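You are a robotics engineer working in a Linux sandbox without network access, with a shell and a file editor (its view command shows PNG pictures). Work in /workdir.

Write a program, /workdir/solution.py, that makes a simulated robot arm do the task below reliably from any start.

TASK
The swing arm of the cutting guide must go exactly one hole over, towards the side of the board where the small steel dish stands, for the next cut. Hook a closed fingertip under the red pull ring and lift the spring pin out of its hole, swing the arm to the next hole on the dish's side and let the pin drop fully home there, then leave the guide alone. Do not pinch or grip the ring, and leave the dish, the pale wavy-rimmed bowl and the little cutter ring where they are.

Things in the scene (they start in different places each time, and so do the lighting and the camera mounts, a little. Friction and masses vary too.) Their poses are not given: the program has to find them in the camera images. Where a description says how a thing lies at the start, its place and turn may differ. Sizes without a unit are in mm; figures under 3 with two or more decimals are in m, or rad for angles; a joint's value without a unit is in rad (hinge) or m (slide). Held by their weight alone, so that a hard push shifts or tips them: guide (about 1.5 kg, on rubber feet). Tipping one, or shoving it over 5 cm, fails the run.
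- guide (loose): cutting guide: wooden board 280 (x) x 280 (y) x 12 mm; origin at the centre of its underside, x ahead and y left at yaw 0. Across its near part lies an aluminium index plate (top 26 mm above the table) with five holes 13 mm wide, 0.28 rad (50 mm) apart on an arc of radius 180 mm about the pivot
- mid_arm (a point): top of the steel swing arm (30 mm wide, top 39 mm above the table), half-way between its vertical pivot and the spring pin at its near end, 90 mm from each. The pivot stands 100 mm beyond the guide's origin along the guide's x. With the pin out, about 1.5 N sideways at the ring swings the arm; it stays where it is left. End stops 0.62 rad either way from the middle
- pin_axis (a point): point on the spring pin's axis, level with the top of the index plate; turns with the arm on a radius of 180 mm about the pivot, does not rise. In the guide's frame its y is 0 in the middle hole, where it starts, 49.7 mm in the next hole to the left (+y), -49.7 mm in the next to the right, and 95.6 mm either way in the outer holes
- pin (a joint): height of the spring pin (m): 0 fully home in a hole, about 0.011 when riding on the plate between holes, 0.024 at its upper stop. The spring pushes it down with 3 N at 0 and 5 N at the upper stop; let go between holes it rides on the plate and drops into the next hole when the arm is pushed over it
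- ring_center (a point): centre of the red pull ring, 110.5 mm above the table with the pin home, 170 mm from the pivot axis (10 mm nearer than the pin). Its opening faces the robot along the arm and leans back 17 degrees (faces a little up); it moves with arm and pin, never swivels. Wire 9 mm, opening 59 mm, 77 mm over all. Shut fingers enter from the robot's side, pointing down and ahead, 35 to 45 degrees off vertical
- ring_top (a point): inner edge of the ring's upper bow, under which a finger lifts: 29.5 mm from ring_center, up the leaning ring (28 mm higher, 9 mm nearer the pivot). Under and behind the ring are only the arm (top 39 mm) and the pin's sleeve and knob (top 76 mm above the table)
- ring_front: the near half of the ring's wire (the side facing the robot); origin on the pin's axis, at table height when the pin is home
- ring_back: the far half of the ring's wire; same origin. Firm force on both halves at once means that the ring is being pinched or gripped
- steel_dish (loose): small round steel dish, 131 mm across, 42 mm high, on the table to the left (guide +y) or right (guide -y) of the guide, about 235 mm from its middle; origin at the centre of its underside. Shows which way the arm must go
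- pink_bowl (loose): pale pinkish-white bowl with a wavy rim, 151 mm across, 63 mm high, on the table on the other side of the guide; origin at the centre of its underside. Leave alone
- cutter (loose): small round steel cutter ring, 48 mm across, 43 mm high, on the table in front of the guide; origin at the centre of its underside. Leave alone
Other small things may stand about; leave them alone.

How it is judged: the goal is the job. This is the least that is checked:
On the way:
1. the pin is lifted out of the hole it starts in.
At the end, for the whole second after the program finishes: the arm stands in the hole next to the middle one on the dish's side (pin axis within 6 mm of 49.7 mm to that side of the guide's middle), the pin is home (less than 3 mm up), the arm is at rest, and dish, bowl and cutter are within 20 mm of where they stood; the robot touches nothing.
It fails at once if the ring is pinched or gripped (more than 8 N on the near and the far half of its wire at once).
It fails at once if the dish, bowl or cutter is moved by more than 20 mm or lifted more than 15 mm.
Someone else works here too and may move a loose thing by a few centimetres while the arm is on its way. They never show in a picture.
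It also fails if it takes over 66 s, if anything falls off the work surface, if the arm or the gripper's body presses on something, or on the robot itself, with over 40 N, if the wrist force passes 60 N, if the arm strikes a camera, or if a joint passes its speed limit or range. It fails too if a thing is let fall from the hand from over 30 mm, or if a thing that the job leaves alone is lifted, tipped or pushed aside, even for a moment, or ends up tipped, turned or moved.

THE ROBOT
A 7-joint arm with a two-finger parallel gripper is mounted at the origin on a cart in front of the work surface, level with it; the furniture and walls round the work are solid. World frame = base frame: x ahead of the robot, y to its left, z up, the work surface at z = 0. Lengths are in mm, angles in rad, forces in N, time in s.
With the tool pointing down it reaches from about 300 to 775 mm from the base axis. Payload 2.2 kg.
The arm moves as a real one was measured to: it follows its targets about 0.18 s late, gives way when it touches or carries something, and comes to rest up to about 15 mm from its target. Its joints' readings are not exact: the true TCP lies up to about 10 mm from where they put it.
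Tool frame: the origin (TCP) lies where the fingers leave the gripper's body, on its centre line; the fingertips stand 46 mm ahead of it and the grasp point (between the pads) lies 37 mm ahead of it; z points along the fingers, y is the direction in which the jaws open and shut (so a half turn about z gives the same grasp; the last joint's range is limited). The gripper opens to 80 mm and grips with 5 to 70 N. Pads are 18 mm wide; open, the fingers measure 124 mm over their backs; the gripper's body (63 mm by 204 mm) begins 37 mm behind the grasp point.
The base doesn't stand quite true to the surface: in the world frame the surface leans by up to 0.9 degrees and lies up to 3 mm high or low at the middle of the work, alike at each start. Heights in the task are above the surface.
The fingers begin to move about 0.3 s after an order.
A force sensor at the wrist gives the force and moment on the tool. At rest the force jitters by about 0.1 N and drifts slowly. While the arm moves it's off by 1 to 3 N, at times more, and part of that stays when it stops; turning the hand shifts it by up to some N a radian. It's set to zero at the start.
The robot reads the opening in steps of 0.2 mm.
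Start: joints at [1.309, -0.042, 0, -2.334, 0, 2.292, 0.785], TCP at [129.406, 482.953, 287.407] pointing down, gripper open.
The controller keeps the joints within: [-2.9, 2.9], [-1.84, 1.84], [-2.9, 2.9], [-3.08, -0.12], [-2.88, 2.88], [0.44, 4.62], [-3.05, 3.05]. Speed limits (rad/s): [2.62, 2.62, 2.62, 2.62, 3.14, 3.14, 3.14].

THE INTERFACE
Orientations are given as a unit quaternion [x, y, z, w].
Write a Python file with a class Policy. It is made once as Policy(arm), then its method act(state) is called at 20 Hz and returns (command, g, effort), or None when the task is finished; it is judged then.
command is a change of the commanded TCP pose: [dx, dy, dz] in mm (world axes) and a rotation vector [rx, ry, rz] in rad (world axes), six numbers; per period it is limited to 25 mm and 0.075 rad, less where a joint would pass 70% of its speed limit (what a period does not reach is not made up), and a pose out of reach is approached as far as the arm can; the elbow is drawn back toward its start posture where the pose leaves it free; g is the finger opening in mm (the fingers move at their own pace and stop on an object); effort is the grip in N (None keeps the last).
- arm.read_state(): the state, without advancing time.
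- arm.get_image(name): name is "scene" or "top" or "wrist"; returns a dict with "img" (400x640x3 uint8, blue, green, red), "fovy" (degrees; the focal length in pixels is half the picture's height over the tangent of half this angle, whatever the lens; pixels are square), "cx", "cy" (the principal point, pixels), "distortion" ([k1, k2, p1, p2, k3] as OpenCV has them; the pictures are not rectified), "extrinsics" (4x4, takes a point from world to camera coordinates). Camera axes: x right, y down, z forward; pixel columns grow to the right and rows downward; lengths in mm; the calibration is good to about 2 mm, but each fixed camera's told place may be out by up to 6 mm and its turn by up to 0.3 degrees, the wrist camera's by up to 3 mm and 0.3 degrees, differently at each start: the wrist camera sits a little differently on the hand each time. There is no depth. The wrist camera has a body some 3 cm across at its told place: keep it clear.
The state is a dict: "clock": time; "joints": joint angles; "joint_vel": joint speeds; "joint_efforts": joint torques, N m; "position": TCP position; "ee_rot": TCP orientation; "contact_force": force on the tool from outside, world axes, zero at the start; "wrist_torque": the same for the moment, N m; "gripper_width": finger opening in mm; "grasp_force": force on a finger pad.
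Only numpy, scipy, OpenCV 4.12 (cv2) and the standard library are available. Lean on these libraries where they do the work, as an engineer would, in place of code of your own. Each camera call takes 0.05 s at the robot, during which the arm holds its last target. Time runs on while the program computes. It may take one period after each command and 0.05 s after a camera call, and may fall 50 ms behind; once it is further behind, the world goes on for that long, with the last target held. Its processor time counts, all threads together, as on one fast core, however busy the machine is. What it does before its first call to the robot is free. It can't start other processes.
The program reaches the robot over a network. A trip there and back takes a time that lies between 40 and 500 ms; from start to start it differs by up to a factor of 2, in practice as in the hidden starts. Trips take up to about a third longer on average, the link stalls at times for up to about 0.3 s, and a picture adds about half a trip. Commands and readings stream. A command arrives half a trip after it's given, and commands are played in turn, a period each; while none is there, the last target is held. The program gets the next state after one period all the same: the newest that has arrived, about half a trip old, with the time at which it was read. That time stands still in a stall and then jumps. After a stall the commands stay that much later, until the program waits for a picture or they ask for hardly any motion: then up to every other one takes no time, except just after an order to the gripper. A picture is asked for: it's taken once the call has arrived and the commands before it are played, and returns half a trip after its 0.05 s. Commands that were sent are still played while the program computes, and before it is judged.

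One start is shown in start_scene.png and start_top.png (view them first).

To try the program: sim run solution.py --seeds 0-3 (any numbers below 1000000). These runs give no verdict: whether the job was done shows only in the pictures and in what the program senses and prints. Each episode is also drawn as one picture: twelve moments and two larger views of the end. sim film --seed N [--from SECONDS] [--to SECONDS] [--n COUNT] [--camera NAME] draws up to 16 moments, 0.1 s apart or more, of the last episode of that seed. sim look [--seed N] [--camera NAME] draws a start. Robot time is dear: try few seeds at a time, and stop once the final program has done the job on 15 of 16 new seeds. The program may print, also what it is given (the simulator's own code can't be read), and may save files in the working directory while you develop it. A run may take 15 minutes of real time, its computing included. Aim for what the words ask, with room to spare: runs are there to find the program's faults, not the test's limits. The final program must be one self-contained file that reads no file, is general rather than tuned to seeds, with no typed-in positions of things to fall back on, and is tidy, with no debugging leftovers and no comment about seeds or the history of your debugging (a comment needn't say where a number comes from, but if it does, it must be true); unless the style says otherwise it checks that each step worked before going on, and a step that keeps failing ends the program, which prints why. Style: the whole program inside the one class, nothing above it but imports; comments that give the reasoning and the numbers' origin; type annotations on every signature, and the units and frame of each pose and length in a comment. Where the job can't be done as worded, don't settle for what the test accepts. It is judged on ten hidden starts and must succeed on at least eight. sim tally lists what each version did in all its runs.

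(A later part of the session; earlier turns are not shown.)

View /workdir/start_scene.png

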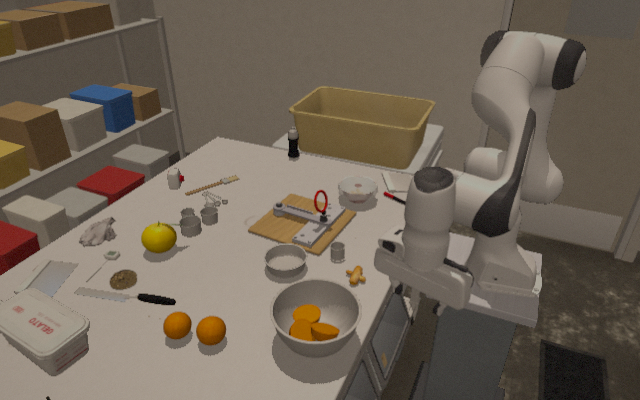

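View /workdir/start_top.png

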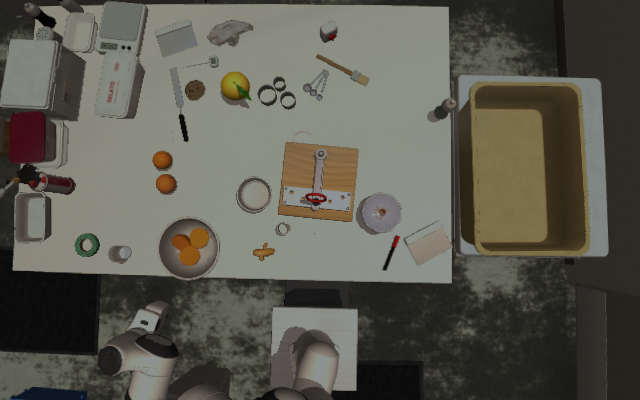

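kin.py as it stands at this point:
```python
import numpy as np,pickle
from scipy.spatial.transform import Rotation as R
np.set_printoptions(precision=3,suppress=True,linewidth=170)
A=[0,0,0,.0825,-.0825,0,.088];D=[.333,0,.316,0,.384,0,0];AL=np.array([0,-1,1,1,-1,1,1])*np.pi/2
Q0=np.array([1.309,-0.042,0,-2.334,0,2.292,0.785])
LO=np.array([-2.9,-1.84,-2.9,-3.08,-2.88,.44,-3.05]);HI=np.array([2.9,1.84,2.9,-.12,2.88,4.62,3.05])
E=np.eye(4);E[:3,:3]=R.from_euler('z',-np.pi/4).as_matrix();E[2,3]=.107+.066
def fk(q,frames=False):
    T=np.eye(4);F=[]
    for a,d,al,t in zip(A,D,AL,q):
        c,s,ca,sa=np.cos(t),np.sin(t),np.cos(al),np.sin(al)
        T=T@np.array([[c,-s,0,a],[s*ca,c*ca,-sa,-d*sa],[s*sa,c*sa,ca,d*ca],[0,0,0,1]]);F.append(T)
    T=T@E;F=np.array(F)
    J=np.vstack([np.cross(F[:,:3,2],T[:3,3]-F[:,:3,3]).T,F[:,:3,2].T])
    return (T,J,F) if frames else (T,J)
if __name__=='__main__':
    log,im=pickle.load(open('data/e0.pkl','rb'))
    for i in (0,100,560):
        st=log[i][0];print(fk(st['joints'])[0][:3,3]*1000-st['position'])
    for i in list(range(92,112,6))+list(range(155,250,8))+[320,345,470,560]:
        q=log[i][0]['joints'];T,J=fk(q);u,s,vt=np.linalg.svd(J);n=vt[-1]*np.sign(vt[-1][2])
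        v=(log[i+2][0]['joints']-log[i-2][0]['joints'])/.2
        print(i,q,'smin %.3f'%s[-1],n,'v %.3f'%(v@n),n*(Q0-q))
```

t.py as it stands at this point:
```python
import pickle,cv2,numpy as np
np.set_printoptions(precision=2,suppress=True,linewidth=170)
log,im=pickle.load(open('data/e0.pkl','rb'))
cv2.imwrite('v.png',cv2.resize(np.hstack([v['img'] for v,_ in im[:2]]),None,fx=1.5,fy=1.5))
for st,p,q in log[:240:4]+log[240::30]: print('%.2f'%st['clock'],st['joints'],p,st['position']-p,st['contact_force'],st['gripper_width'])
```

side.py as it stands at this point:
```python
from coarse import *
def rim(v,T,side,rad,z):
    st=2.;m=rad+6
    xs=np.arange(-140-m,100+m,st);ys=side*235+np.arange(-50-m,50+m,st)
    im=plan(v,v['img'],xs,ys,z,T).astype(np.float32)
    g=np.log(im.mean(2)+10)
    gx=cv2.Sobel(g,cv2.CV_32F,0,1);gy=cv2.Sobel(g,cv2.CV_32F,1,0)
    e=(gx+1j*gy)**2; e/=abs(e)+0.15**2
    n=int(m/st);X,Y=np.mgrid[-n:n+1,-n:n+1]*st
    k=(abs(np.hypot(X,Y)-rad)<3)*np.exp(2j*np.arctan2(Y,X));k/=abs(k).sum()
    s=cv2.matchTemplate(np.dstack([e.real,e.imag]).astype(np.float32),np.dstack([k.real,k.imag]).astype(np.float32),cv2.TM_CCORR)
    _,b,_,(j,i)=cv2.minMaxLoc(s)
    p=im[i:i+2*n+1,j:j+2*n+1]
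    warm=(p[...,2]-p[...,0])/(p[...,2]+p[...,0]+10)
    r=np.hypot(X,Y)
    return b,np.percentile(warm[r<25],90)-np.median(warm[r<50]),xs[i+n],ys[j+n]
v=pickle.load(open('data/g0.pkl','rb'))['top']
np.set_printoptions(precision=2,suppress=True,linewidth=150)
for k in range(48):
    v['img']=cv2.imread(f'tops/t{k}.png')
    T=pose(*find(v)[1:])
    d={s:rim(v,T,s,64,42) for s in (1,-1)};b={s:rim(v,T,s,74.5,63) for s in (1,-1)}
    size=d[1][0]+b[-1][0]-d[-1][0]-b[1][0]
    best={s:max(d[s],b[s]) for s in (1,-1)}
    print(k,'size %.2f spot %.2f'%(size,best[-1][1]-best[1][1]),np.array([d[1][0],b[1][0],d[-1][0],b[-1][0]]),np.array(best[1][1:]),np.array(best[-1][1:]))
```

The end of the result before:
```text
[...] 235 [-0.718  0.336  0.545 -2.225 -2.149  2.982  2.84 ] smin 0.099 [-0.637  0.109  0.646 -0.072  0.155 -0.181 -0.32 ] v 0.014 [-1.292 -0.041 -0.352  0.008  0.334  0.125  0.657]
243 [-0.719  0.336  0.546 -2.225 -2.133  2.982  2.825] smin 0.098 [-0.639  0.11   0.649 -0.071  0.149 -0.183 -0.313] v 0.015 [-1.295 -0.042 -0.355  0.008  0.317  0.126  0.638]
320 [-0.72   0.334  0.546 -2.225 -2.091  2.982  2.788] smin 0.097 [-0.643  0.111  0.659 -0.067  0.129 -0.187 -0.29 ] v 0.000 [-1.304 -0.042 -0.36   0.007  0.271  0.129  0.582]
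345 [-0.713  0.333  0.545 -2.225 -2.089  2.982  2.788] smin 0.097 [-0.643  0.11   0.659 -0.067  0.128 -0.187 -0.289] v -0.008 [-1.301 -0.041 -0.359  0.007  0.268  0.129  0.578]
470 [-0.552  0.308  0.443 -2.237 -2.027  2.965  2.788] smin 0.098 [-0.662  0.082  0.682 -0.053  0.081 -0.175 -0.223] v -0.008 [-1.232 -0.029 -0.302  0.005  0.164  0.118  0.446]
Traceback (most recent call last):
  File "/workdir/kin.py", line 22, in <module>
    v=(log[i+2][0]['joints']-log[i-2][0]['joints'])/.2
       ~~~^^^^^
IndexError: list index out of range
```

```bash
cd /workdir; cat > ikfit.py <<'E'
from kin import *
from scipy.optimize import least_squares
from scipy.signal import lfilter
def simulate(P,Rs,par,q=Q0):
    lam,wr=par[:2];W=np.r_[par[2],par[3],par[4],par[3],par[5],par[3],par[6]];q=q.copy();out=[]
    S=np.array([1,1,1,wr,wr,wr])
    for p,r in zip(P,Rs):
        for it in range(2):
            T,J=fk(q);J=J*S[:,None]
            M=r@T[:3,:3].T
            e=np.r_[p/1000-T[:3,3],.5*np.array([M[2,1]-M[1,2],M[0,2]-M[2,0],M[1,0]-M[0,1]])]*S
            Ji=J.T@np.linalg.inv(J@J.T+lam**2*np.eye(6))
            N=np.eye(7)-np.linalg.pinv(J)@J
            q=np.clip(q+Ji@e+N@(W*(Q0-q))/2,LO,HI)
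        out.append(q)
    return np.array(out)
if __name__=='__main__':
    log,im=pickle.load(open('data/e0.pkl','rb'));log=log[:480]
    P=np.array([l[1] for l in log]);Rs=R.from_quat([l[2] for l in log]).as_matrix();Q=np.array([l[0]['joints'] for l in log])
    def res(par):
        o=simulate(P,Rs,par);o=lfilter([.22],[1,-.78],o-Q0,axis=0)+Q0
        return (o[:-3]-Q[3:]).ravel()
    s=least_squares(res,[.02,1,0,.03,.05,.03,.03],diff_step=None,max_nfev=15,x_scale=[.02,1,.02,.02,.02,.02,.02])
    print(s.x,np.sqrt(np.mean(s.fun**2)));r=s.fun.reshape(-1,7)
    for i in range(0,470,20):print(i,Q[i+3],r[i])
E
OMP_NUM_THREADS=1 python3 ikfit.py
```

```text
[ 0.069 64.723 -0.     0.066  0.023  0.054 -0.022] 0.01897154483675813
0 [ 1.309 -0.039  0.    -2.335  0.     2.292  0.785] [ 0.    -0.002 -0.     0.    -0.    -0.    -0.   ]
20 [ 1.226 -0.129 -0.049 -2.481 -0.086  2.392  0.872] [-0.011 -0.051 -0.    -0.047 -0.025  0.024  0.036]
40 [ 0.754 -0.324 -0.118 -2.785 -0.441  2.718  1.137] [-0.008 -0.023  0.    -0.017 -0.021  0.017  0.036]
60 [-0.009 -0.127 -0.018 -2.672 -1.113  3.105  1.744] [0.015 0.039 0.001 0.044 0.025 0.003 0.007]
80 [-0.172  0.137 -0.045 -2.315 -1.69   3.13   2.454] [-0.     0.016 -0.002  0.022 -0.003  0.028  0.009]
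100 [-0.221  0.146  0.001 -2.304 -1.695  3.131  2.462] [-0.015  0.02   0.01   0.028 -0.025  0.019  0.031]
120 [-0.277  0.168  0.06  -2.285 -1.833  3.131  2.591] [-0.02   0.026  0.02   0.033 -0.003  0.004  0.014]
140 [-0.499  0.305  0.321 -2.226 -2.163  3.029  2.89 ] [ 0.004  0.014 -0.004  0.028 -0.017  0.008  0.027]
160 [-0.609  0.322  0.435 -2.225 -2.163  3.001  2.89 ] [ 0.012  0.015 -0.014  0.019 -0.009  0.005 -0.006]
180 [-0.667  0.33   0.494 -2.225 -2.163  2.991  2.87 ] [ 0.014  0.01  -0.017  0.011  0.013  0.002 -0.022]
200 [-0.697  0.335  0.524 -2.225 -2.162  2.984  2.858] [ 0.008  0.009 -0.012  0.007  0.023  0.    -0.029]
220 [-0.712  0.336  0.539 -2.225 -2.15   2.983  2.842] [ 0.004  0.007 -0.007  0.003  0.025 -0.001 -0.031]
240 [-0.719  0.336  0.546 -2.225 -2.133  2.982  2.825] [ 0.     0.    -0.005 -0.     0.025  0.002 -0.031]
260 [-0.72   0.336  0.546 -2.225 -2.13   2.982  2.822] [-0.006 -0.001  0.002 -0.002  0.028  0.002 -0.035]
280 [-0.72   0.334  0.547 -2.225 -2.092  2.982  2.788] [-0.004 -0.02  -0.005 -0.008  0.029  0.016 -0.033]
300 [-0.72   0.334  0.546 -2.225 -2.091  2.982  2.788] [-0.002 -0.021 -0.004 -0.009  0.031  0.015 -0.034]
320 [-0.72   0.334  0.546 -2.225 -2.091  2.982  2.788] [ 0.001 -0.021 -0.006 -0.01   0.032  0.015 -0.033]
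340 [-0.714  0.333  0.545 -2.225 -2.089  2.982  2.788] [ 0.002 -0.022 -0.008 -0.011  0.032  0.013 -0.032]
360 [-0.702  0.332  0.54  -2.225 -2.084  2.982  2.788] [ 0.    -0.023 -0.006 -0.013  0.031  0.01  -0.03 ]
380 [-0.692  0.33   0.531 -2.225 -2.083  2.982  2.788] [ 0.    -0.023 -0.004 -0.013  0.031  0.011 -0.027]
400 [-0.613  0.317  0.51  -2.237 -2.027  2.965  2.788] [-0.    -0.025 -0.002 -0.017  0.028 -0.003 -0.022]
420 [-0.58   0.311  0.472 -2.237 -2.027  2.965  2.788] [ 0.003 -0.024 -0.006 -0.013  0.018  0.011 -0.009]
440 [-0.561  0.308  0.453 -2.237 -2.027  2.965  2.788] [ 0.005 -0.023 -0.01  -0.01   0.014  0.018 -0.001]
460 [-0.554  0.308  0.445 -2.237 -2.027  2.965  2.788] [ 0.008 -0.014 -0.011 -0.006 -0.008  0.014  0.021]
```

```bash
cd /workdir; cat > plan.py <<'E'
from kin import *
import sys,itertools
from multiprocessing import Pool
W=np.array([0,1,1,1,1,1,0.])
def simulate(P,Rs,k=.05,lam=.01,q=Q0):
    q=q.copy();out=[]
    for p,r in zip(P,Rs):
        for it in range(2):
            T,J=fk(q);M=r@T[:3,:3].T
            e=np.r_[p/1000-T[:3,3],.5*np.array([M[2,1]-M[1,2],M[0,2]-M[2,0],M[1,0]-M[0,1]])]
            Ji=J.T@np.linalg.inv(J@J.T+lam**2*np.eye(6))
            N=np.eye(7)-np.linalg.pinv(J)@J
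            q=np.clip(q+Ji@e+N@(k*W*(Q0-q))/2,LO,HI)
        out.append(q)
    return np.array(out)
def path(keys):
    # keys: (T, x,y,z,yaw,tilt), cylindrical interpolation
    cur=np.array([499.9,1.309,287.4,1.309,0]);o=[]
    for T,x,y,z,a,t in keys:
        g=np.array([np.hypot(x,y),np.arctan2(y,x),z,a,t]);u=np.linspace(0,1,int(T*20)+1)[1:,None];u=u*u*(3-2*u)
        o.append(cur+(g-cur)*u);cur=g
    o=np.vstack(o)
    return np.c_[o[:,0]*np.cos(o[:,1]),o[:,0]*np.sin(o[:,1]),o[:,2]],R.from_euler('ZYX',np.c_[o[:,3],-o[:,4],np.full(len(o),np.pi)]).as_matrix()
def case(c):
    gx,gy,a,side,th,mode=c;th=np.radians(th)
    def P(rad,z,phi,turn):
        px,py=gx+100*np.cos(a),gy+100*np.sin(a);b=a-phi
        return px-rad*np.cos(b),py-rad*np.sin(b),z,a-turn
    ph=side*.28
    t0,t1={'f':(0,ph),'m':(ph/2,ph/2)}[mode[1]]
    L=P(220,250,0,t0);az=np.arctan2(L[1],L[0])
    if mode[0]=='d':k=[(4,*L,th)]
    if mode[0]=='p':k=[(3,*L[:3],az,0),(2,*P(220,185,0,0)[:3],az,th),(1,*P(220,185,0,t0),th)]
    if mode[0]=='q':k=[(3,*L,0),(2,*L,th)]
    if mode[0]=='s':k=[(3,*L[:3],az+.4,.2),(2,*L[:3],az+.3,th),(1,*L,th)]
    k+=[(2,*(k[-1][1:])),(2,*P(222,180,0,t0),th),(3,*P(222,180,0,t0),th),(2,*P(187,138,0,t0),th),(4,*P(187,168,0,t0),th),(3,*P(187,168,ph,t1),th),(4,*P(187,168,ph,t1),th),(3,*P(187,138,ph,t1),th),(2,*P(222,180,ph,t1),th)]
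    Pp,Rs=path(k);Q=simulate(Pp,Rs)
    F=np.array([fk(q,True)[2][:,:3,3] for q in Q[::5]])
    v=abs(np.diff(Q,axis=0))*20
    return np.r_[np.minimum(Q-LO,HI-Q).min(),v.max(),v[-360:].max(),F[:,5,2].min()*1000,Q[-400,[2,4]],Q[-100,[2,4]]]
if __name__=='__main__':
    G=list(itertools.product((610,730),(-120,0,130),(-.22,0,.22),(1,-1)))
    with Pool(4) as p:
        for th,mode in [(40,'df'),(40,'pf'),(40,'pm'),(44,'pf'),(36,'pf'),(40,'sf'),(36,'sf')]:
            r=np.array(p.map(case,[g+(th,mode) for g in G]))
            print(th,mode,'margin',np.sort(r[:,0])[[0,2,5,10]],'vmax',r[:,1].max().round(2),'vcontact',np.sort(r[:,2])[[-1,-3,-10]],'zwrist',r[:,3].min().round())
            if mode in sys.argv[1:] and th==40:
                for g,x in zip(G,r):print(g,x)
E
OMP_NUM_THREADS=1 python3 plan.py pf
```

```text
40 df margin [0.    0.    0.    0.394] vmax 5.41 vcontact [0.758 0.381 0.354] zwrist 214.0
40 pf margin [0.372 0.378 0.387 0.415] vmax 2.08 vcontact [0.405 0.396 0.354] zwrist 214.0
(610, -120, -0.22, 1) [  0.409   1.754   0.36  213.979  -0.034   0.057  -0.646   0.426]
(610, -120, -0.22, -1) [  0.409   1.754   0.346 213.979  -0.034   0.057   0.526  -0.421]
(610, -120, 0, 1) [  0.42    1.702   0.332 214.191   0.314  -0.4    -0.195   0.222]
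(610, -120, 0, -1) [  0.42    1.702   0.396 214.312   0.314  -0.4     0.939  -0.263]
(610, -120, 0.22, 1) [  0.394   1.662   0.347 214.113   0.905  -0.484   0.149  -0.143]
(610, -120, 0.22, -1) [  0.45    1.662   0.296 219.502   0.905  -0.484   1.066   0.083]
(610, 0, -0.22, 1) [  0.387   1.813   0.405 214.383  -0.33    0.473  -0.979   0.264]
(610, 0, -0.22, -1) [  0.378   1.813   0.326 214.129  -0.33    0.473   0.147  -0.187]
(610, 0, 0, 1) [  0.372   2.08    0.344 213.974   0.004   0.002  -0.571   0.463]
(610, 0, 0, -1) [  0.372   2.08    0.344 213.974   0.004   0.002   0.571  -0.463]
(610, 0, 0.22, 1) [  0.378   1.961   0.326 214.129   0.342  -0.466  -0.147   0.187]
(610, 0, 0.22, -1) [  0.386   1.961   0.405 214.39    0.342  -0.466   0.979  -0.264]
(610, 130, -0.22, 1) [  0.46    1.736   0.29  220.45   -0.922   0.494  -1.062  -0.123]
(610, 130, -0.22, -1) [  0.402   1.736   0.342 214.143  -0.922   0.494  -0.175   0.168]
(610, 130, 0, 1) [  0.428   1.107   0.388 214.386  -0.339   0.434  -0.954   0.236]
(610, 130, 0, -1) [  0.422   1.107   0.334 214.154  -0.339   0.434   0.17   -0.196]
(610, 130, 0.22, 1) [  0.415   1.247   0.351 213.975   0.017  -0.02   -0.565   0.421]
(610, 130, 0.22, -1) [  0.415   1.247   0.357 213.975   0.017  -0.02    0.612  -0.423]
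(730, -120, -0.22, 1) [  0.746   0.885   0.323 214.069  -0.12    0.071  -0.65    0.051]
(730, -120, -0.22, -1) [  0.746   0.885   0.352 214.069  -0.12    0.071   0.488  -0.119]
(730, -120, 0, 1) [  0.746   0.884   0.356 214.94    0.352  -0.165  -0.296   0.114]
(730, -120, 0, -1) [  0.746   0.884   0.27  214.94    0.352  -0.165   0.744   0.068]
(730, -120, 0.22, 1) [  0.746   1.207   0.293 214.184   0.756  -0.112   0.133  -0.044]
(730, -120, 0.22, -1) [  0.746   1.207   0.258 224.073   0.756  -0.112   0.72    0.45 ]
(730, 0, -0.22, 1) [  0.746   0.886   0.265 215.819  -0.472   0.216  -0.792  -0.119]
(730, 0, -0.22, -1) [  0.746   0.886   0.354 214.328  -0.472   0.216   0.186  -0.095]
(730, 0, 0, 1) [  0.746   0.887   0.348 213.974   0.001   0.002  -0.585   0.121]
(730, 0, 0, -1) [  0.746   0.887   0.348 213.974   0.001   0.002   0.585  -0.121]
(730, 0, 0.22, 1) [  0.746   0.886   0.354 214.328   0.474  -0.211  -0.186   0.095]
(730, 0, 0.22, -1) [  0.746   0.886   0.265 215.827   0.474  -0.211   0.792   0.119]
(730, 130, -0.22, 1) [  0.739   1.33    0.255 225.211  -0.77    0.099  -0.701  -0.477]
(730, 130, -0.22, -1) [  0.746   1.33    0.284 214.256  -0.77    0.099  -0.159   0.053]
(730, 130, 0, 1) [  0.746   0.884   0.26  215.169  -0.378   0.174  -0.748  -0.092]
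(730, 130, 0, -1) [  0.746   0.884   0.355 214.828  -0.378   0.174   0.271  -0.106]
(730, 130, 0.22, 1) [  0.746   0.885   0.349 214.032   0.094  -0.051  -0.508   0.111]
(730, 130, 0.22, -1) [  0.746   0.885   0.327 214.032   0.094  -0.051   0.632  -0.058]
40 pm margin [0.37  0.375 0.387 0.415] vmax 3.4 vcontact [0.233 0.221 0.143] zwrist 214.0
44 pf margin [0.368 0.373 0.381 0.41 ] vmax 2.5 vcontact [0.407 0.398 0.341] zwrist 201.0
36 pf margin [0.382 0.388 0.397 0.424] vmax 1.86 vcontact [0.408 0.402 0.377] zwrist 226.0
40 sf margin [0.079 0.277 0.316 0.452] vmax 4.3 vcontact [1.463 0.381 0.354] zwrist 214.0
36 sf margin [0.388 0.417 0.435 0.49 ] vmax 10.18 vcontact [0.408 0.385 0.348] zwrist 226.0
```

```bash
cd /workdir; for s in 0 1 2 3 4 5 6 7; do p=$(sim look --seed $s --camera wrist | awk '{print $2}'); mv $p tops/w$s.png; done; cat > t.py <<'E'
import pickle,cv2,numpy as np
log,im=pickle.load(open('data/e0.pkl','rb'))
a=cv2.resize(im[2][0]['img'][200:400,150:470],None,fx=5,fy=5,interpolation=cv2.INTER_CUBIC)
a=(255*(a/255.)**.6).astype(np.uint8)
b=np.hstack([cv2.resize(cv2.imread(f'tops/w{i}.png')[260:380,390:490],None,fx=2,fy=2) for i in range(8)])
cv2.imwrite('v.png',np.vstack([a,b]))
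E
python3 t.py
```

View /workdir/v.png

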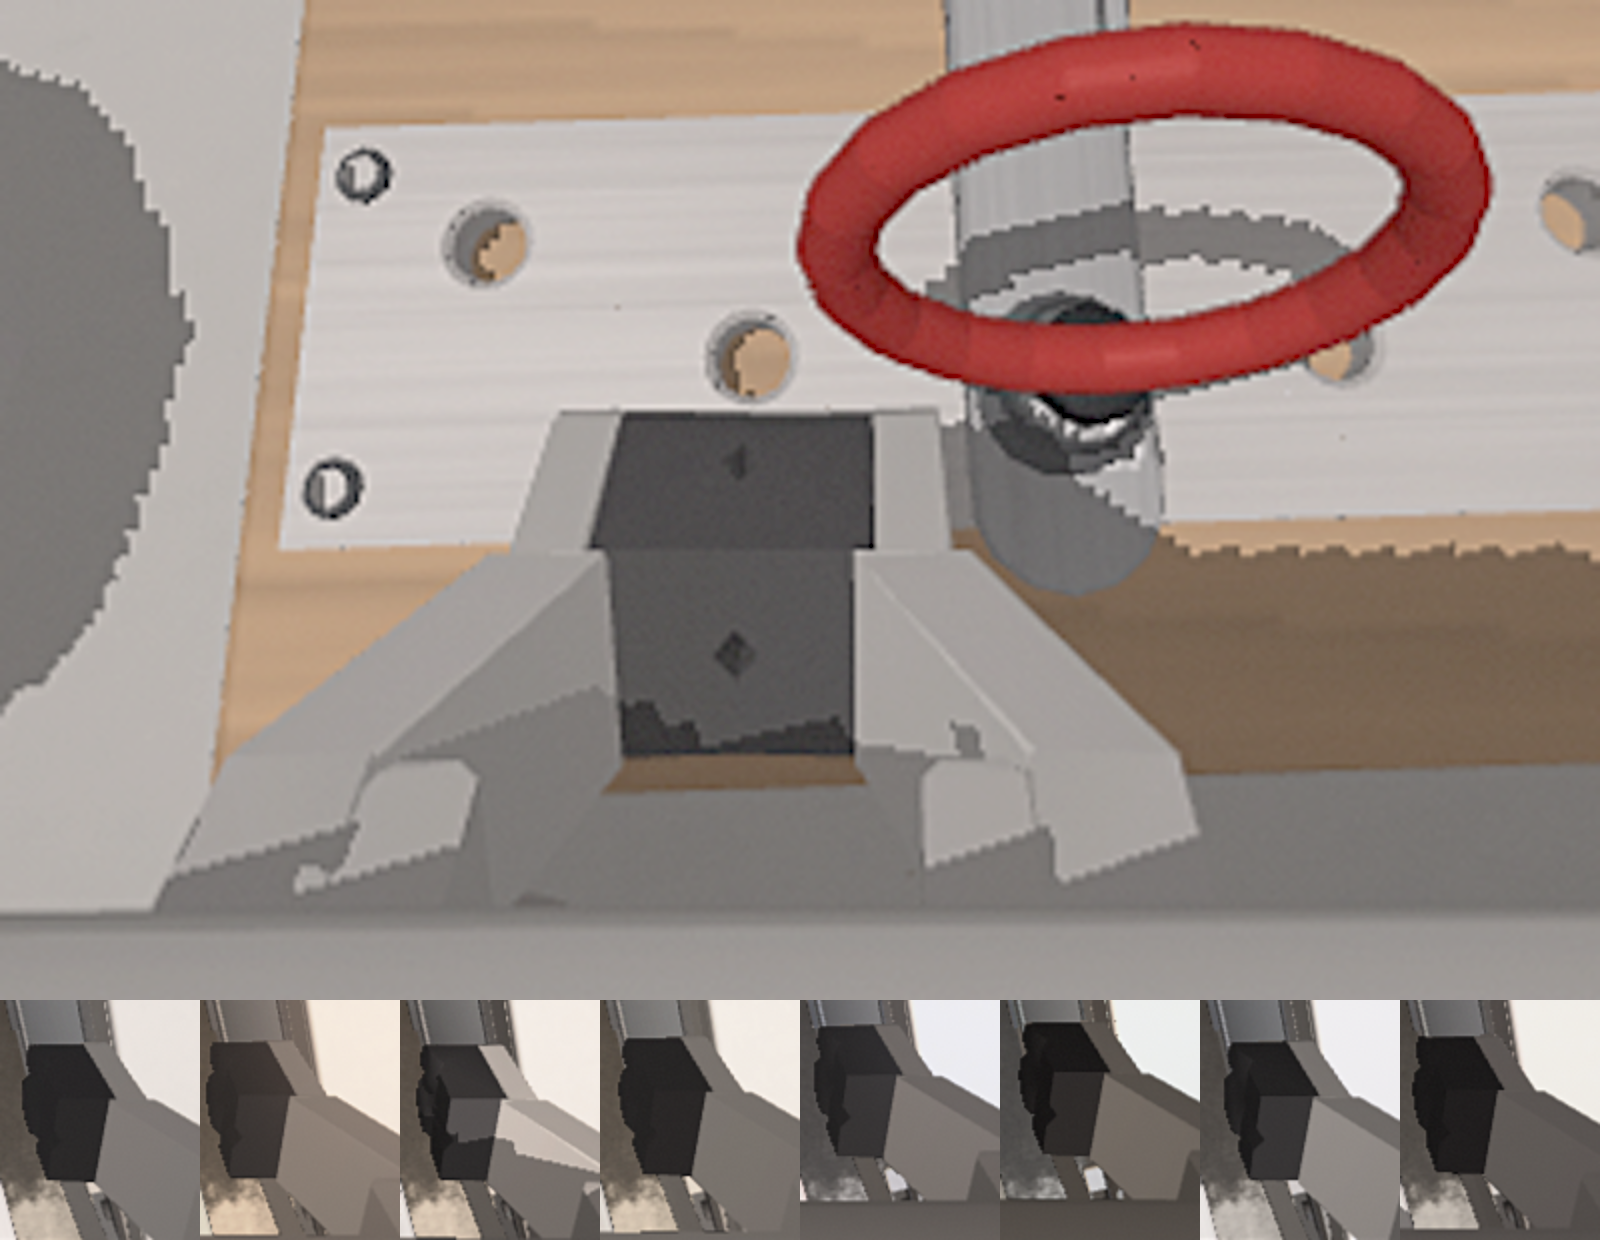

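```bash
cd /workdir; cat > solution.py <<'E'
"""Move the cutting guide's swing arm one hole towards the steel dish."""
from typing import Any, Callable, Generator, Optional

import cv2
import numpy as np
from scipy.optimize import least_squares
from scipy.spatial.transform import Rotation


class Policy:
    """Hook the shut fingers under the ring, lift, swing one hole, lower, back out.

    The top camera finds the guide roughly and tells the dish from the bowl. After that
    the wrist camera measures the guide, the swing angle and the pin's height after every
    move, and the next move is made relative to that picture, so that the errors of the
    joint readings and of the arm's resting place drop out.

    Lengths are in mm, angles in rad, forces in N, times in s. Poses are 4x4 matrices.
    Frames:
      world  the robot's base frame.
      tool   origin at the TCP, z along the fingers, x towards the wrist camera.
      guide  origin under the board's centre, x from the index plate to the pivot, z up.
      ring   origin at the ring's centre with the pin home, x along the swing arm to the
             pivot, z up. It turns with the arm and does not rise with the pin.
    "swing" is the arm's angle from the middle hole, positive with the pin at guide +y.
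    "lift" is the pin's height above home.
    """

    # From the task's description; positions in the guide frame.
    PERIOD = 0.05
    BOARD_HALF, BOARD_TOP = 140.0, 12.0
    PIVOT_X, PIN_RADIUS, HOLE_STEP, SWING_STOP = 100.0, 180.0, 0.28, 0.62
    RING_TO_PIVOT, RING_HEIGHT, RING_LEAN = 170.0, 110.5, np.radians(17.0)
    RING_RADIUS, WIRE_RADIUS = 34.0, 4.5  # the wire's centre line: (59 + 9) / 2
    VESSEL_Y = 235.0
    PIN_ON_PLATE, PIN_STOP = 11.0, 24.0

    # The fingers' angle off vertical, within the 35 to 45 degrees asked for. The flatter
    # they lie, the less the ring tends to slide off; the steeper, the higher the wrist.
    TILT = np.radians(42.0)
    # Fingertip places: the grasp point, in the ring frame.
    GRASP_POINT = np.array([0.0, 0.0, 37.0])  # tool frame
    # Looking: the tips pass over the ring (top 147 high) even if the guide has been moved.
    SURVEY = np.array([-45.0, 0.0, 75.0])
    # In the ring, about 12 mm from the wire all round. Rising from here, the upper bow
    # lands on the rear of the 18 mm pads, some 14 mm behind the tips.
    INSIDE = np.array([2.0, 0.0, -2.5])
    # Back along the fingers from there, with the tips about 25 mm short of the wire.
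    OUTSIDE = INSIDE + 45.0 * np.array([-np.sin(TILT), 0.0, np.cos(TILT)])
    FREE_RISE = 19.0  # from INSIDE until the pads' corners meet the bow
    CARRY_LIFT = (PIN_ON_PLATE + PIN_STOP) / 2.0  # as far from the plate as from the stop
    HOME_LIFT = 2.5  # a measured lift below this is "home"; on the plate it would be 11

    # Force limits. The sensor is off by up to 3 N in motion; on the sloping fingers the
    # 5 N spring gives up to 5 / sin(TILT) = 7.5 N.
    FREE_FORCE, CARRY_FORCE = 6.0, 12.0
    GRIP = 20.0  # only holds the empty fingers shut
    LAST_START = 42.0  # a hook-and-swing begun later might not end within the 66 s

    def __init__(self, arm: Any) -> None:
        self.arm = arm
        self.state = arm.read_state()
        self.steps = self.run()
        self.mount = np.eye(4)  # wrist camera in the tool frame, as told
        self.mount_fix = np.eye(4)  # true wrist camera in the told camera's frame
        self.finger_mask = np.zeros((400, 640), np.uint8)  # wrist pixels the hand may hide
        self.rest_force = np.zeros(3)  # world frame, read with the hand free
        # The latest measurement.
        self.guide = np.eye(4)  # guide in the world frame
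        self.hand = np.eye(4)  # tool in the world frame
        self.swing = 0.0
        self.lift = 0.0

    def act(self, state: dict) -> Optional[tuple[np.ndarray, float, float]]:
        """One period: the next change of pose (world; mm, rad), with the fingers shut."""
        self.state = state
        try:
            return next(self.steps), 0.0, self.GRIP
        except StopIteration:
            return None
        except RuntimeError as reason:
            print(f"Gave up: {reason}")
            return None

    # ------------------------------------------------------------------ the job

    def run(self) -> Generator[np.ndarray, None, None]:
        """The whole job, as a stream of commands."""
        goal = self.survey_table() * self.HOLE_STEP
        yield from self.travel()
        self.calibrate_wrist_camera()
        self.look(search=True)
        trouble = "no time was left"
        for _ in range(3):
            if self.state["clock"] > self.LAST_START:
                break
            try:
                yield from self.line_up()
                yield from self.enter_ring()
                yield from self.set_pin(goal)
            except RuntimeError as reason:
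                trouble = str(reason)
                print(f"Backing out: {trouble}")
            yield from self.back_out()
            self.look(search=True)
            if self.is_home(goal):
                print(f"Done: pin at y = {self.PIN_RADIUS * np.sin(self.swing):.1f} mm, "
                      f"{self.lift:.1f} mm up")
                return
        raise RuntimeError(f"the pin is not in the next hole; last trouble: {trouble}")

    def is_home(self, goal: float) -> bool:
        """Whether the pin was last seen down in the hole at swing `goal` (holes: 50 mm apart)."""
        return self.lift < self.HOME_LIFT and abs(self.swing - goal) * self.PIN_RADIUS < 4.0

    def travel(self) -> Generator[np.ndarray, None, None]:
        """Turn about the base to the guide at the start height, then tilt the hand.

        At this tilt the hand is nearly in line with the forearm. Tilting while turned out
        of the arm's vertical plane spins joints 5 and 7 towards their limits, so the hand
        is tilted in that plane and turned to the ring only later.
        """
        start = self.tool_pose()
        end = self.hook_pose(self.SURVEY)[:3, 3]
        radii = np.hypot(*start[:2, 3]), np.hypot(*end[:2])
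        bearings = np.arctan2(start[1, 3], start[0, 3]), np.arctan2(end[1], end[0])

        def around_base(u: float) -> np.ndarray:
            radius, bearing = np.interp(u, (0, 1), radii), np.interp(u, (0, 1), bearings)
            place = radius * np.cos(bearing), radius * np.sin(bearing), start[2, 3]
            return self.pose(self.pointing(bearing, 0.0), place)

        yield from self.follow(around_base, 3.0)
        yield from self.follow(
            self.line(around_base(1.0), self.pose(self.pointing(bearings[1], self.TILT), end)), 2.5)
        yield from self.settle()

    def line_up(self) -> Generator[np.ndarray, None, None]:
        """Stop in front of the ring until a fresh picture shows the fingers aimed at it."""
        for _ in range(5):
            yield from self.move(self.hook_pose(self.OUTSIDE), 60.0)
            self.look(search=True)
            if np.linalg.norm(self.tip_in_ring() - self.OUTSIDE) < 4.0:
                self.rest_force = self.state["contact_force"].copy()
                return
        raise RuntimeError("could not line up with the ring")

    def enter_ring(self) -> Generator[np.ndarray, None, None]:
        """Slide the fingers into the ring and check their depth and centring."""
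        for _ in range(4):
            yield from self.move(self.hook_pose(self.INSIDE), 35.0, self.FREE_FORCE)
            self.look()
            miss = np.abs(self.tip_in_ring() - self.INSIDE)
            # The height matters least, because the lift is measured.
            if np.all(miss < (2.0, 2.0, 5.0)):
                return
            if miss.max() > 15.0:
                break
        raise RuntimeError("the fingers are not centred in the ring")

    def set_pin(self, goal: float) -> Generator[np.ndarray, None, None]:
        """Carry the pin over the hole at swing `goal` and let it down; again if it misses."""
        for _ in range(3):
            yield from self.raise_pin()
            yield from self.swing_to(goal)
            yield from self.move(self.shifted(self.INSIDE[2] - self.tip_in_ring()[2]),
                                 25.0, self.CARRY_FORCE)
            self.look()
            if self.is_home(goal):
                return
        raise RuntimeError("the pin does not drop into the hole")

    def raise_pin(self) -> Generator[np.ndarray, None, None]:
        """Rise until the pin is seen well clear of both the plate and its upper stop."""
        # The first rise aims low, as the point of contact is known only to a few mm.
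        rise = self.INSIDE[2] + self.FREE_RISE + self.CARRY_LIFT - 3.0 - self.tip_in_ring()[2]
        for _ in range(5):
            yield from self.move(self.shifted(rise), 25.0, self.CARRY_FORCE)
            self.look()
            if abs(self.lift - self.CARRY_LIFT) < 3.0:
                return
            if self.tip_in_ring()[2] - self.lift > self.INSIDE[2] + self.FREE_RISE + 12.0:
                raise RuntimeError("the ring did not come up with the fingers")
            rise = min(self.CARRY_LIFT - self.lift, 10.0)
        raise RuntimeError("the pin does not stay at carrying height")

    def swing_to(self, goal: float) -> Generator[np.ndarray, None, None]:
        """Turn the hand about the guide's pivot until the pin is seen over the hole."""
        for _ in range(6):
            held = np.linalg.inv(self.ring_frame(self.swing)) @ self.hand  # tool, ring frame
            start, turn, rise = self.swing, goal - self.swing, self.CARRY_LIFT - self.lift

            def arc(u: float) -> np.ndarray:
                return (self.ring_frame(start + u * turn)
                        @ self.pose(Rotation.identity(), (0.0, 0.0, u * rise)) @ held)

            yield from self.follow(arc, 0.3 + abs(turn) * self.PIN_RADIUS / 25.0, self.CARRY_FORCE)
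            yield from self.settle()
            self.look()
            if abs(self.swing - goal) * self.PIN_RADIUS < 0.8:
                return
        raise RuntimeError("the arm does not come to rest over the hole")

    def back_out(self) -> Generator[np.ndarray, None, None]:
        """Set the ring down if it is hooked, leave it along the fingers and rise clear."""
        self.look(search=True)
        tip = self.tip_in_ring()
        if np.hypot(*(tip - self.INSIDE)[:2]) < 15.0 and tip[2] < self.FREE_RISE + self.PIN_STOP:
            for _ in range(3):
                if abs(self.tip_in_ring()[2] - self.lift - self.INSIDE[2]) < 5.0:
                    break
                yield from self.move(self.hook_pose(self.INSIDE + (0.0, 0.0, min(
                    self.lift, self.PIN_ON_PLATE))), 25.0)
                self.look()
        away = self.hand.copy()
        away[:3, 3] -= 50.0 * away[:3, 2]
        yield from self.move(away, 45.0)
        yield from self.move(self.hook_pose(self.SURVEY), 60.0)

    # ------------------------------------------------------------------ geometry

    @staticmethod
    def pose(rotation: Rotation, place: Any) -> np.ndarray:
        """The 4x4 pose with this rotation and place (mm)."""
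        matrix = np.eye(4)
        matrix[:3, :3], matrix[:3, 3] = rotation.as_matrix(), place
        return matrix

    @staticmethod
    def apply(pose: np.ndarray, points: np.ndarray) -> np.ndarray:
        """Points (..., 3; mm) taken from the pose's own frame into its parent frame."""
        return points @ pose[:3, :3].T + pose[:3, 3]

    @staticmethod
    def pointing(heading: float, tilt: float) -> Rotation:
        """Tool rotation with the fingers `tilt` off vertical towards `heading`, jaws level."""
        return Rotation.from_euler("ZYX", (heading, -tilt, np.pi))

    def ring_in_guide(self, swing: float) -> np.ndarray:
        """The ring frame in the guide frame."""
        return self.pose(Rotation.from_euler("z", -swing),
                         (self.PIVOT_X - self.RING_TO_PIVOT * np.cos(swing),
                          self.RING_TO_PIVOT * np.sin(swing), self.RING_HEIGHT))

    def ring_frame(self, swing: float) -> np.ndarray:
        """The ring frame in the world frame."""
        return self.guide @ self.ring_in_guide(swing)

    def hook_pose(self, tip: np.ndarray) -> np.ndarray:
        """World tool pose that faces the ring with the grasp point at `tip` (ring frame)."""
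        rotation = self.pointing(0.0, self.TILT)
        return self.ring_frame(self.swing) @ self.pose(
            rotation, tip - rotation.apply(self.GRASP_POINT))

    def tip_in_ring(self) -> np.ndarray:
        """The grasp point in the ring frame, as last seen."""
        return self.apply(np.linalg.inv(self.ring_frame(self.swing)) @ self.hand, self.GRASP_POINT)

    def shifted(self, rise: float) -> np.ndarray:
        """The last seen world tool pose, moved `rise` mm along the pin."""
        return self.pose(Rotation.identity(), rise * self.guide[:3, 2]) @ self.hand

    # ------------------------------------------------------------------ motion

    def tool_pose(self) -> np.ndarray:
        """The tool in the world frame, by the joint readings."""
        return self.pose(Rotation.from_quat(self.state["ee_rot"]), self.state["position"])

    def line(self, start: np.ndarray, end: np.ndarray) -> Callable[[float], np.ndarray]:
        """The straight path between two world poses, for u from 0 to 1."""
        first = Rotation.from_matrix(start[:3, :3])
        turn = Rotation.from_matrix(end[:3, :3]) * first.inv()
        return lambda u: self.pose(turn ** u * first, (1 - u) * start[:3, 3] + u * end[:3, 3])

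    def follow(self, path: Callable[[float], np.ndarray], duration: float,
               force_limit: float = np.inf) -> Generator[np.ndarray, None, None]:
        """Command the increments of a world path, easing in and out; stop on too much force."""
        before = path(0.0)
        for t in np.linspace(0.0, 1.0, int(np.ceil(duration / self.PERIOD)) + 1)[1:]:
            force = np.linalg.norm(self.state["contact_force"] - self.rest_force)
            if force > force_limit:
                yield from self.settle()
                raise RuntimeError(f"unexpected force of {force:.1f} N")
            after = path(t * t * (3.0 - 2.0 * t))
            turn = Rotation.from_matrix(after[:3, :3] @ before[:3, :3].T)
            yield np.r_[after[:3, 3] - before[:3, 3], turn.as_rotvec()]
            before = after

    def move(self, end: np.ndarray, speed: float,
             force_limit: float = np.inf) -> Generator[np.ndarray, None, None]:
        """Go straight to a world tool pose at about `speed` mm/s and come to rest.

        The path starts where the tool is, not where it was told to be, so each move also
        makes up what joint friction left over from the one before.
        """
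        start = self.tool_pose()
        distance = np.linalg.norm(end[:3, 3] - start[:3, 3])
        angle = Rotation.from_matrix(end[:3, :3] @ start[:3, :3].T).magnitude()
        # Turning is kept to 0.25 rad/s: the nearly straight wrist multiplies joint speeds.
        yield from self.follow(self.line(start, end), 0.3 + max(distance / speed, angle / 0.25),
                               force_limit)
        yield from self.settle()

    def settle(self) -> Generator[np.ndarray, None, None]:
        """Hold until fresh readings show under 0.3 mm of travel in 0.2 s; 2 s at most."""
        trail = []
        for count in range(40):
            yield np.zeros(6)
            now, place = self.state["clock"], self.state["position"]
            trail.append((now, place))
            older = [p for t, p in trail if t <= now - 0.19]
            # The first 0.4 s cover the arm's lag and the link's delay.
            if count >= 8 and older and np.linalg.norm(place - older[-1]) < 0.3:
                return

    # ------------------------------------------------------------------ pictures

    def photograph(self, name: str) -> dict:
        """A camera's picture, with its camera matrix "K" and world pose "pose" added."""
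        view = dict(self.arm.get_image(name))
        focal = view["img"].shape[0] / 2.0 / np.tan(np.radians(view["fovy"]) / 2.0)
        view["K"] = np.array([[focal, 0, view["cx"]], [0, focal, view["cy"]], [0, 0, 1.0]])
        view["img"] = cv2.undistort(view["img"], view["K"], np.asarray(view["distortion"]))
        view["pose"] = np.linalg.inv(view["extrinsics"])
        return view

    def project(self, view: dict, frame: np.ndarray, points: np.ndarray) -> np.ndarray:
        """Pixels (..., 2) of points (..., 3; mm) given in `frame`, itself a world pose."""
        seen = self.apply(np.linalg.inv(view["pose"]) @ frame, points) @ view["K"].T
        return seen[..., :2] / np.maximum(seen[..., 2:], 1.0)

    def plan_view(self, view: dict, image: np.ndarray, frame: np.ndarray,
                  xs: np.ndarray, ys: np.ndarray, height: float) -> np.ndarray:
        """`image` resampled on a level grid in `frame`: rows along xs, columns along ys (mm)."""
        grid = np.stack(np.broadcast_arrays(xs[:, None], ys[None, :], height), axis=-1)
        pixels = self.project(view, frame, grid).astype(np.float32)
        return cv2.remap(image, pixels, None, cv2.INTER_LINEAR)

    @staticmethod
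    def contrast(image: np.ndarray, plus: int, minus: int) -> np.ndarray:
        """Normalised difference of two colour channels, which shadows hardly change.

        Green against blue shows the wood, red against green the ring.
        """
        a, b = image[..., plus].astype(np.float32), image[..., minus].astype(np.float32)
        return (a - b) / (a + b + 10.0)

    def survey_table(self) -> int:
        """Find the guide from above; return the dish's side (+1 guide left, -1 right)."""
        trouble = None
        for _ in range(3):
            view = self.photograph("top")
            try:
                # The window holds every board whose ring the arm could reach.
                self.guide = self.find_board(view, np.array([675.0, 0.0]), (200.0, 350.0))
                return self.dish_side(view)
            except RuntimeError as reason:
                trouble = reason
        raise trouble

    def find_board(self, view: dict, centre: np.ndarray, reach: tuple[float, float]) -> np.ndarray:
        """Rough world pose of the guide within `reach` (x, y; mm) of `centre` (world).

        Matches the bare wood's shape: the square less the index plate and the arm.
        """
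        step, half = 4.0, 200.0
        xs, ys = (c + np.arange(-r - half, r + half + 1, step) for c, r in zip(centre, reach))
        wood = self.plan_view(view, self.contrast(view["img"], 1, 0), np.eye(4), xs, ys,
                              self.BOARD_TOP)
        ahead, left = np.mgrid[-half:half + 1:step, -half:half + 1:step]
        best = (-1.0, 0.0, (0, 0))
        for yaw in np.radians(np.arange(-42, 43, 3)):
            x = ahead * np.cos(yaw) + left * np.sin(yaw)
            y = np.abs(left * np.cos(yaw) - ahead * np.sin(yaw))
            plate = (np.abs(x + 70.0) < 37.0) & (y < 130.0)  # as measured in the top pictures
            swing_arm = (np.abs(x) < 120.0) & (y < 15.0)
            shape = (np.maximum(np.abs(x), y) < self.BOARD_HALF) & ~plate & ~swing_arm
            scores = cv2.matchTemplate(wood, shape.astype(np.float32), cv2.TM_CCOEFF_NORMED)
            _, score, _, at = cv2.minMaxLoc(scores)
            best = max(best, (score, yaw, at))
        score, yaw, (column, row) = best
        if score < 0.55:
            raise RuntimeError("the guide's board is not to be seen")
        return self.pose(Rotation.from_euler("z", yaw), (xs[row] + half, ys[column] + half, 0.0))

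    def dish_side(self, view: dict) -> int:
        """+1 if the dish is on the guide's left and the bowl on its right, -1 if reversed."""
        evidence = 0.0
        for side in (1, -1):
            # Rim radii and heights from the task, the radii less 1 to 1.5 mm for the rim.
            dish = self.vessel_score(view, side, 64.0, 42.0, -1.0)
            bowl = self.vessel_score(view, side, 74.5, 63.0, 1.0)
            evidence += side * (dish - bowl)
        if abs(evidence) < 0.15:
            raise RuntimeError("cannot tell the dish from the bowl")
        return 1 if evidence > 0 else -1

    def vessel_score(self, view: dict, side: int, radius: float, height: float,
                     spot_weight: float) -> float:
        """How well a rim of this radius and height (mm) fits on one side of the guide.

        The share of the circle that runs along an edge, plus `spot_weight` times the
        strength of a brown spot at its centre, which only the bowl has.
        """
        step = 2.0
        size = int(radius / step) + 3
        xs = np.arange(-150.0 - size * step, 100.0 + size * step, step)
        ys = side * self.VESSEL_Y + np.arange(-50.0 - size * step, 50.0 + size * step, step)
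        patch = self.plan_view(view, view["img"], self.guide, xs, ys, height)
        shade = np.log(patch.mean(axis=2) + 10.0)
        # Squaring the complex gradient keeps an edge's direction and drops its sign.
        edges = (cv2.Sobel(shade, -1, 0, 1) + 1j * cv2.Sobel(shade, -1, 1, 0)) ** 2
        edges /= np.abs(edges) + 0.15 ** 2
        x, y = np.mgrid[-size:size + 1, -size:size + 1] * step
        circle = (np.abs(np.hypot(x, y) - radius) < 3.0) * np.exp(2j * np.arctan2(y, x))
        circle /= np.abs(circle).sum()
        rim = cv2.matchTemplate(*(np.dstack((z.real, z.imag)).astype(np.float32)
                                  for z in (edges, circle)), cv2.TM_CCORR)
        brown = self.contrast(patch, 2, 0)
        spot = cv2.GaussianBlur(brown, (0, 0), 3.0) - cv2.GaussianBlur(brown, (0, 0), 10.0)
        return float((rim + spot_weight * 2.0 * spot[size:-size, size:-size].clip(0.0)).max())

    def calibrate_wrist_camera(self) -> None:
        """Shift the wrist camera sideways until the dark finger pads lie where they should."""
        # Tool frame: the outline of the shut pads' upper and rear faces, from wrist pictures.
        half_outline = np.array([[9.0, 9.5, 43.0], [9.0, 9.5, 28.0], [-9.0, 8.5, 28.0]])
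        outline = np.vstack((half_outline, half_outline[::-1] * (1, -1, 1)))
        border, search = 8, 20  # pixels; a 3 mm, 0.3 degree mount error is up to 11
        for _ in range(3):
            view, hand = self.photograph("wrist"), self.tool_pose()
            pixels = np.rint(self.project(view, hand, outline)).astype(np.int32)
            low, high = pixels.min(axis=0) - border, pixels.max(axis=0) + border
            pads = cv2.fillPoly(np.ones((high - low)[::-1], np.float32), [pixels - low], 0.0)
            window = view["img"][low[1] - search:high[1] + search,
                                 low[0] - search:high[0] + search]
            shade = np.log(window.max(axis=2).astype(np.float32) + 10.0)
            _, score, _, at = cv2.minMaxLoc(cv2.matchTemplate(shade, pads, cv2.TM_CCOEFF_NORMED))
            if score > 0.5:
                break
        else:
            raise RuntimeError("the shut finger pads are not to be seen")
        self.mount = np.linalg.inv(hand) @ view["pose"]
        depth = self.apply(np.linalg.inv(self.mount), outline)[:, 2].mean()
        self.mount_fix[:2, 3] = (search - np.array(at)) * depth / view["K"][0, 0]
        # The fingers widen from the pads to the hand's body, which fills the lowest rows.
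        (left, top), (right, _) = low + at - search, high + at - search
        fingers = [(left - 15, top), (right + 15, top), (right + 110, top + 85), (640, top + 85),
                   (640, 400), (0, 400), (0, top + 85), (left - 110, top + 85)]
        cv2.fillPoly(self.finger_mask, [np.array(fingers, np.int32)], 1)

    def look(self, search: bool = False) -> None:
        """Measure guide, hand, swing and lift with the wrist camera.

        With `search`, or after a bad fit, the board is sought afresh: it may have been moved.
        """
        trouble = None
        for attempt in range(3):
            view = self.photograph("wrist")
            hand = view["pose"] @ np.linalg.inv(self.mount)
            view["pose"] = view["pose"] @ self.mount_fix
            try:
                guess = self.guide
                if search or attempt:
                    guess = self.find_board(view, guess[:2, 3], (80.0, 80.0))
                self.guide, self.swing, self.lift = self.fit_guide(view, guess)
                self.hand = hand
                return
            except RuntimeError as reason:
                trouble = reason
        raise trouble

    def board_edges(self, view: dict, wood: np.ndarray, guide: np.ndarray,
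                    reach: float) -> tuple[np.ndarray, np.ndarray]:
        """Where the wood ends, within `reach` mm of the outline of a board at `guide` (world).

        Returns the rays (n, 3; camera frame) and their edges' outward normals (guide frame).
        """
        normals = np.repeat([[1.0, 0, 0], [-1.0, 0, 0], [0, 1.0, 0], [0, -1.0, 0]], 40, axis=0)
        along = np.tile(np.linspace(-125.0, 125.0, 40), 4)[:, None] * np.cross(normals, (0, 0, 1))
        step = 0.25
        offsets = self.BOARD_HALF + np.arange(-reach, reach + step, step)
        points = (along + (0, 0, self.BOARD_TOP))[:, None] + offsets[:, None] * normals[:, None]
        pixels = self.project(view, guide, points).astype(np.float32)
        hidden = cv2.remap(self.finger_mask, pixels, None, cv2.INTER_NEAREST, borderValue=1)
        profiles = cv2.GaussianBlur(cv2.remap(wood, pixels, None, cv2.INTER_LINEAR), (15, 1), 3.0)
        fall = profiles[:, :-12] - profiles[:, 12:]  # over 3 mm
        at = fall.argmax(axis=1) + 6
        good = ~hidden.any(axis=1) & (fall.max(axis=1) > 0.05)
        return self.rays(view, pixels[np.arange(len(at)), at][good]), normals[good]

    @staticmethod
    def rays(view: dict, pixels: np.ndarray) -> np.ndarray:
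        """Unit directions (n, 3; camera frame) through pixels (n, 2)."""
        directions = np.c_[pixels, np.ones(len(pixels))] @ np.linalg.inv(view["K"]).T
        return directions / np.linalg.norm(directions, axis=1, keepdims=True)

    def board_errors(self, camera: np.ndarray, rays: np.ndarray, normals: np.ndarray) -> np.ndarray:
        """How far (mm) edge rays land outside the board, for a camera pose in the guide frame."""
        directions, eye = rays @ camera[:3, :3].T, camera[:3, 3]
        landed = eye + directions * (self.BOARD_TOP - eye[2]) / directions[:, 2:]
        return (landed * normals).sum(axis=1) - self.BOARD_HALF

    def ring_errors(self, camera: np.ndarray, rays: np.ndarray, swing: float,
                    lift: float) -> np.ndarray:
        """How far (mm) rays pass outside the ring's wire, for a camera pose in the guide frame."""
        angles = np.linspace(0.0, 2.0 * np.pi, 240, endpoint=False)
        wire = self.RING_RADIUS * np.c_[np.cos(angles) * np.sin(self.RING_LEAN), np.sin(angles),
                                        np.cos(angles) * np.cos(self.RING_LEAN)] + (0, 0, lift)
        wire = self.apply(np.linalg.inv(camera) @ self.ring_in_guide(swing), wire)
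        squared = (wire ** 2).sum(axis=1) - (rays @ wire.T) ** 2
        return np.sqrt(squared.min(axis=1).clip(0.0)) - self.WIRE_RADIUS

    def fit_guide(self, view: dict, guess: np.ndarray) -> tuple[np.ndarray, float, float]:
        """Fit board and ring outlines in a wrist picture: guide (world pose), swing, lift."""
        wood = self.contrast(view["img"], 1, 0)
        red = (self.contrast(view["img"], 2, 1) > 0.38).astype(np.uint8)
        contours, _ = cv2.findContours(red, cv2.RETR_LIST, cv2.CHAIN_APPROX_NONE)
        outline = [c[::3, 0] for c in contours if len(c) > 60]
        if not outline:
            raise RuntimeError("the red ring is not to be seen")
        ring_rays = self.rays(view, np.vstack(outline))

        # Unknowns: the guide's shift (mm) and turn (rad) from the guess, then swing and lift.
        def guide_at(x: np.ndarray) -> np.ndarray:
            return guess @ self.pose(Rotation.from_rotvec(x[3:6]), x[:3])

        def camera_at(x: np.ndarray) -> np.ndarray:
            return np.linalg.inv(guide_at(x)) @ view["pose"]

        def errors(x: np.ndarray, edges: tuple, rays: np.ndarray) -> np.ndarray:
            camera = camera_at(x)
            # The last two terms keep the board about level when few edges show.
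            return np.r_[self.board_errors(camera, *edges), self.ring_errors(camera, rays, *x[6:]),
                         guide_at(x)[:2, 2] / 0.03]

        def refine(x: np.ndarray, edges: tuple, rays: np.ndarray, scale: float) -> np.ndarray:
            if len(edges[0]) < 50:
                raise RuntimeError("too little of the board's edge shows")
            return least_squares(errors, x, args=(edges, rays), loss="cauchy", f_scale=scale,
                                 x_scale=(1, 1, 1, 0.005, 0.005, 0.005, 0.005, 1),
                                 ftol=1e-4, max_nfev=20).x

        x = np.zeros(8)
        x = refine(x, self.board_edges(view, wood, guess, 16.0), ring_rays[:0], 2.0)
        # Scan the arm's travel for the ring, then drop whatever else is red.
        camera = camera_at(x)
        x[6:] = min(((swing, lift) for lift in (0.0, self.CARRY_LIFT)
                     for swing in np.linspace(-self.SWING_STOP, self.SWING_STOP, 63)),
                    key=lambda pair: np.abs(self.ring_errors(camera, ring_rays[::4], *pair))
                    .clip(max=8.0).sum())
        ring_rays = ring_rays[self.ring_errors(camera, ring_rays, *x[6:]) < 10.0]
        edges = self.board_edges(view, wood, guide_at(x), 5.0)
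        for scale in (1.5, 0.4):
            x = refine(x, edges, ring_rays, scale)
        close = np.abs(errors(x, edges, ring_rays)[:-2]) < 1.0
        on_board, on_ring = np.split(close, [len(edges[0])])
        if on_board.mean() < 0.6 or len(on_ring) < 40 or on_ring.mean() < 0.6:
            raise RuntimeError("the guide's outline does not fit the picture")
        return guide_at(x), float(x[6]), float(x[7])
E
cat > off.py <<'E'
import pickle,cv2,numpy as np,time
from solution import *
np.set_printoptions(precision=2,suppress=True,linewidth=170)
class A:
    def read_state(s): return s.st
    def get_image(s,n): return s.v
a=A();g=pickle.load(open('data/g0.pkl','rb'));a.st=g['state'];a.v=g['top']
p=Policy(a)
ev=[]
for k in range(48):
    a.v['img']=cv2.imread(f'tops/t{k}.png');t=time.time();s=p.survey_table();v=p.photograph('top')
    ev.append(sum(sd*(p.vessel_score(v,sd,64,42,-1)-p.vessel_score(v,sd,74.5,63,1)) for sd in(1,-1)))
print(np.array(ev),time.time()-t)
a.v['img']=cv2.imread(f'tops/t0.png');p.survey_table()
log,im=pickle.load(open('data/e0.pkl','rb'))
for v,st in im:
    a.v=v;p.state=st;p.calibrate_wrist_camera();t=time.process_time();p.look(True)
    print(p.mount_fix[:2,3],p.guide[:3,3],Rotation.from_matrix(p.guide[:3,:3]).as_rotvec(degrees=True),p.swing*180,p.lift,p.tip_in_ring(),time.process_time()-t)
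E
OMP_NUM_THREADS=1 python3 off.py
```

```text
[-0.84 -0.91 -0.76  0.71  0.74  0.74 -0.58  0.77  0.71 -0.75 -0.82  0.6  -0.67  0.73  0.97  0.62  0.88  0.73 -0.58  0.77 -0.74  0.72  0.85  0.72  1.    0.64  0.72  0.73
  0.72  0.88 -0.58  0.85 -0.68 -0.81  0.65 -0.68 -0.72 -0.77 -0.68  0.93  0.8  -0.8   0.66 -0.88  0.89  0.53 -0.97  0.75] 0.07561922073364258
[-1.41 -3.18] [664.05 -64.65   1.36] [ -0.76   0.3  -10.  ] -0.5221160400872831 -0.2988017395742088 [-30.65   5.67 108.85] 0.0785935990000004
[-1.41 -2.47] [662.78 -64.81   0.41] [-0.79  0.37 -9.99] -0.4437999464327855 1.427762556026349 [-29.19   8.51  47.11] 0.07805055800000016
[-1.41 -2.82] [664.07 -64.97   1.35] [-0.69  0.37 -9.98] -0.47171868201405465 1.322872506575938 [-31.85  40.83  50.37] 0.07704149799999982
```

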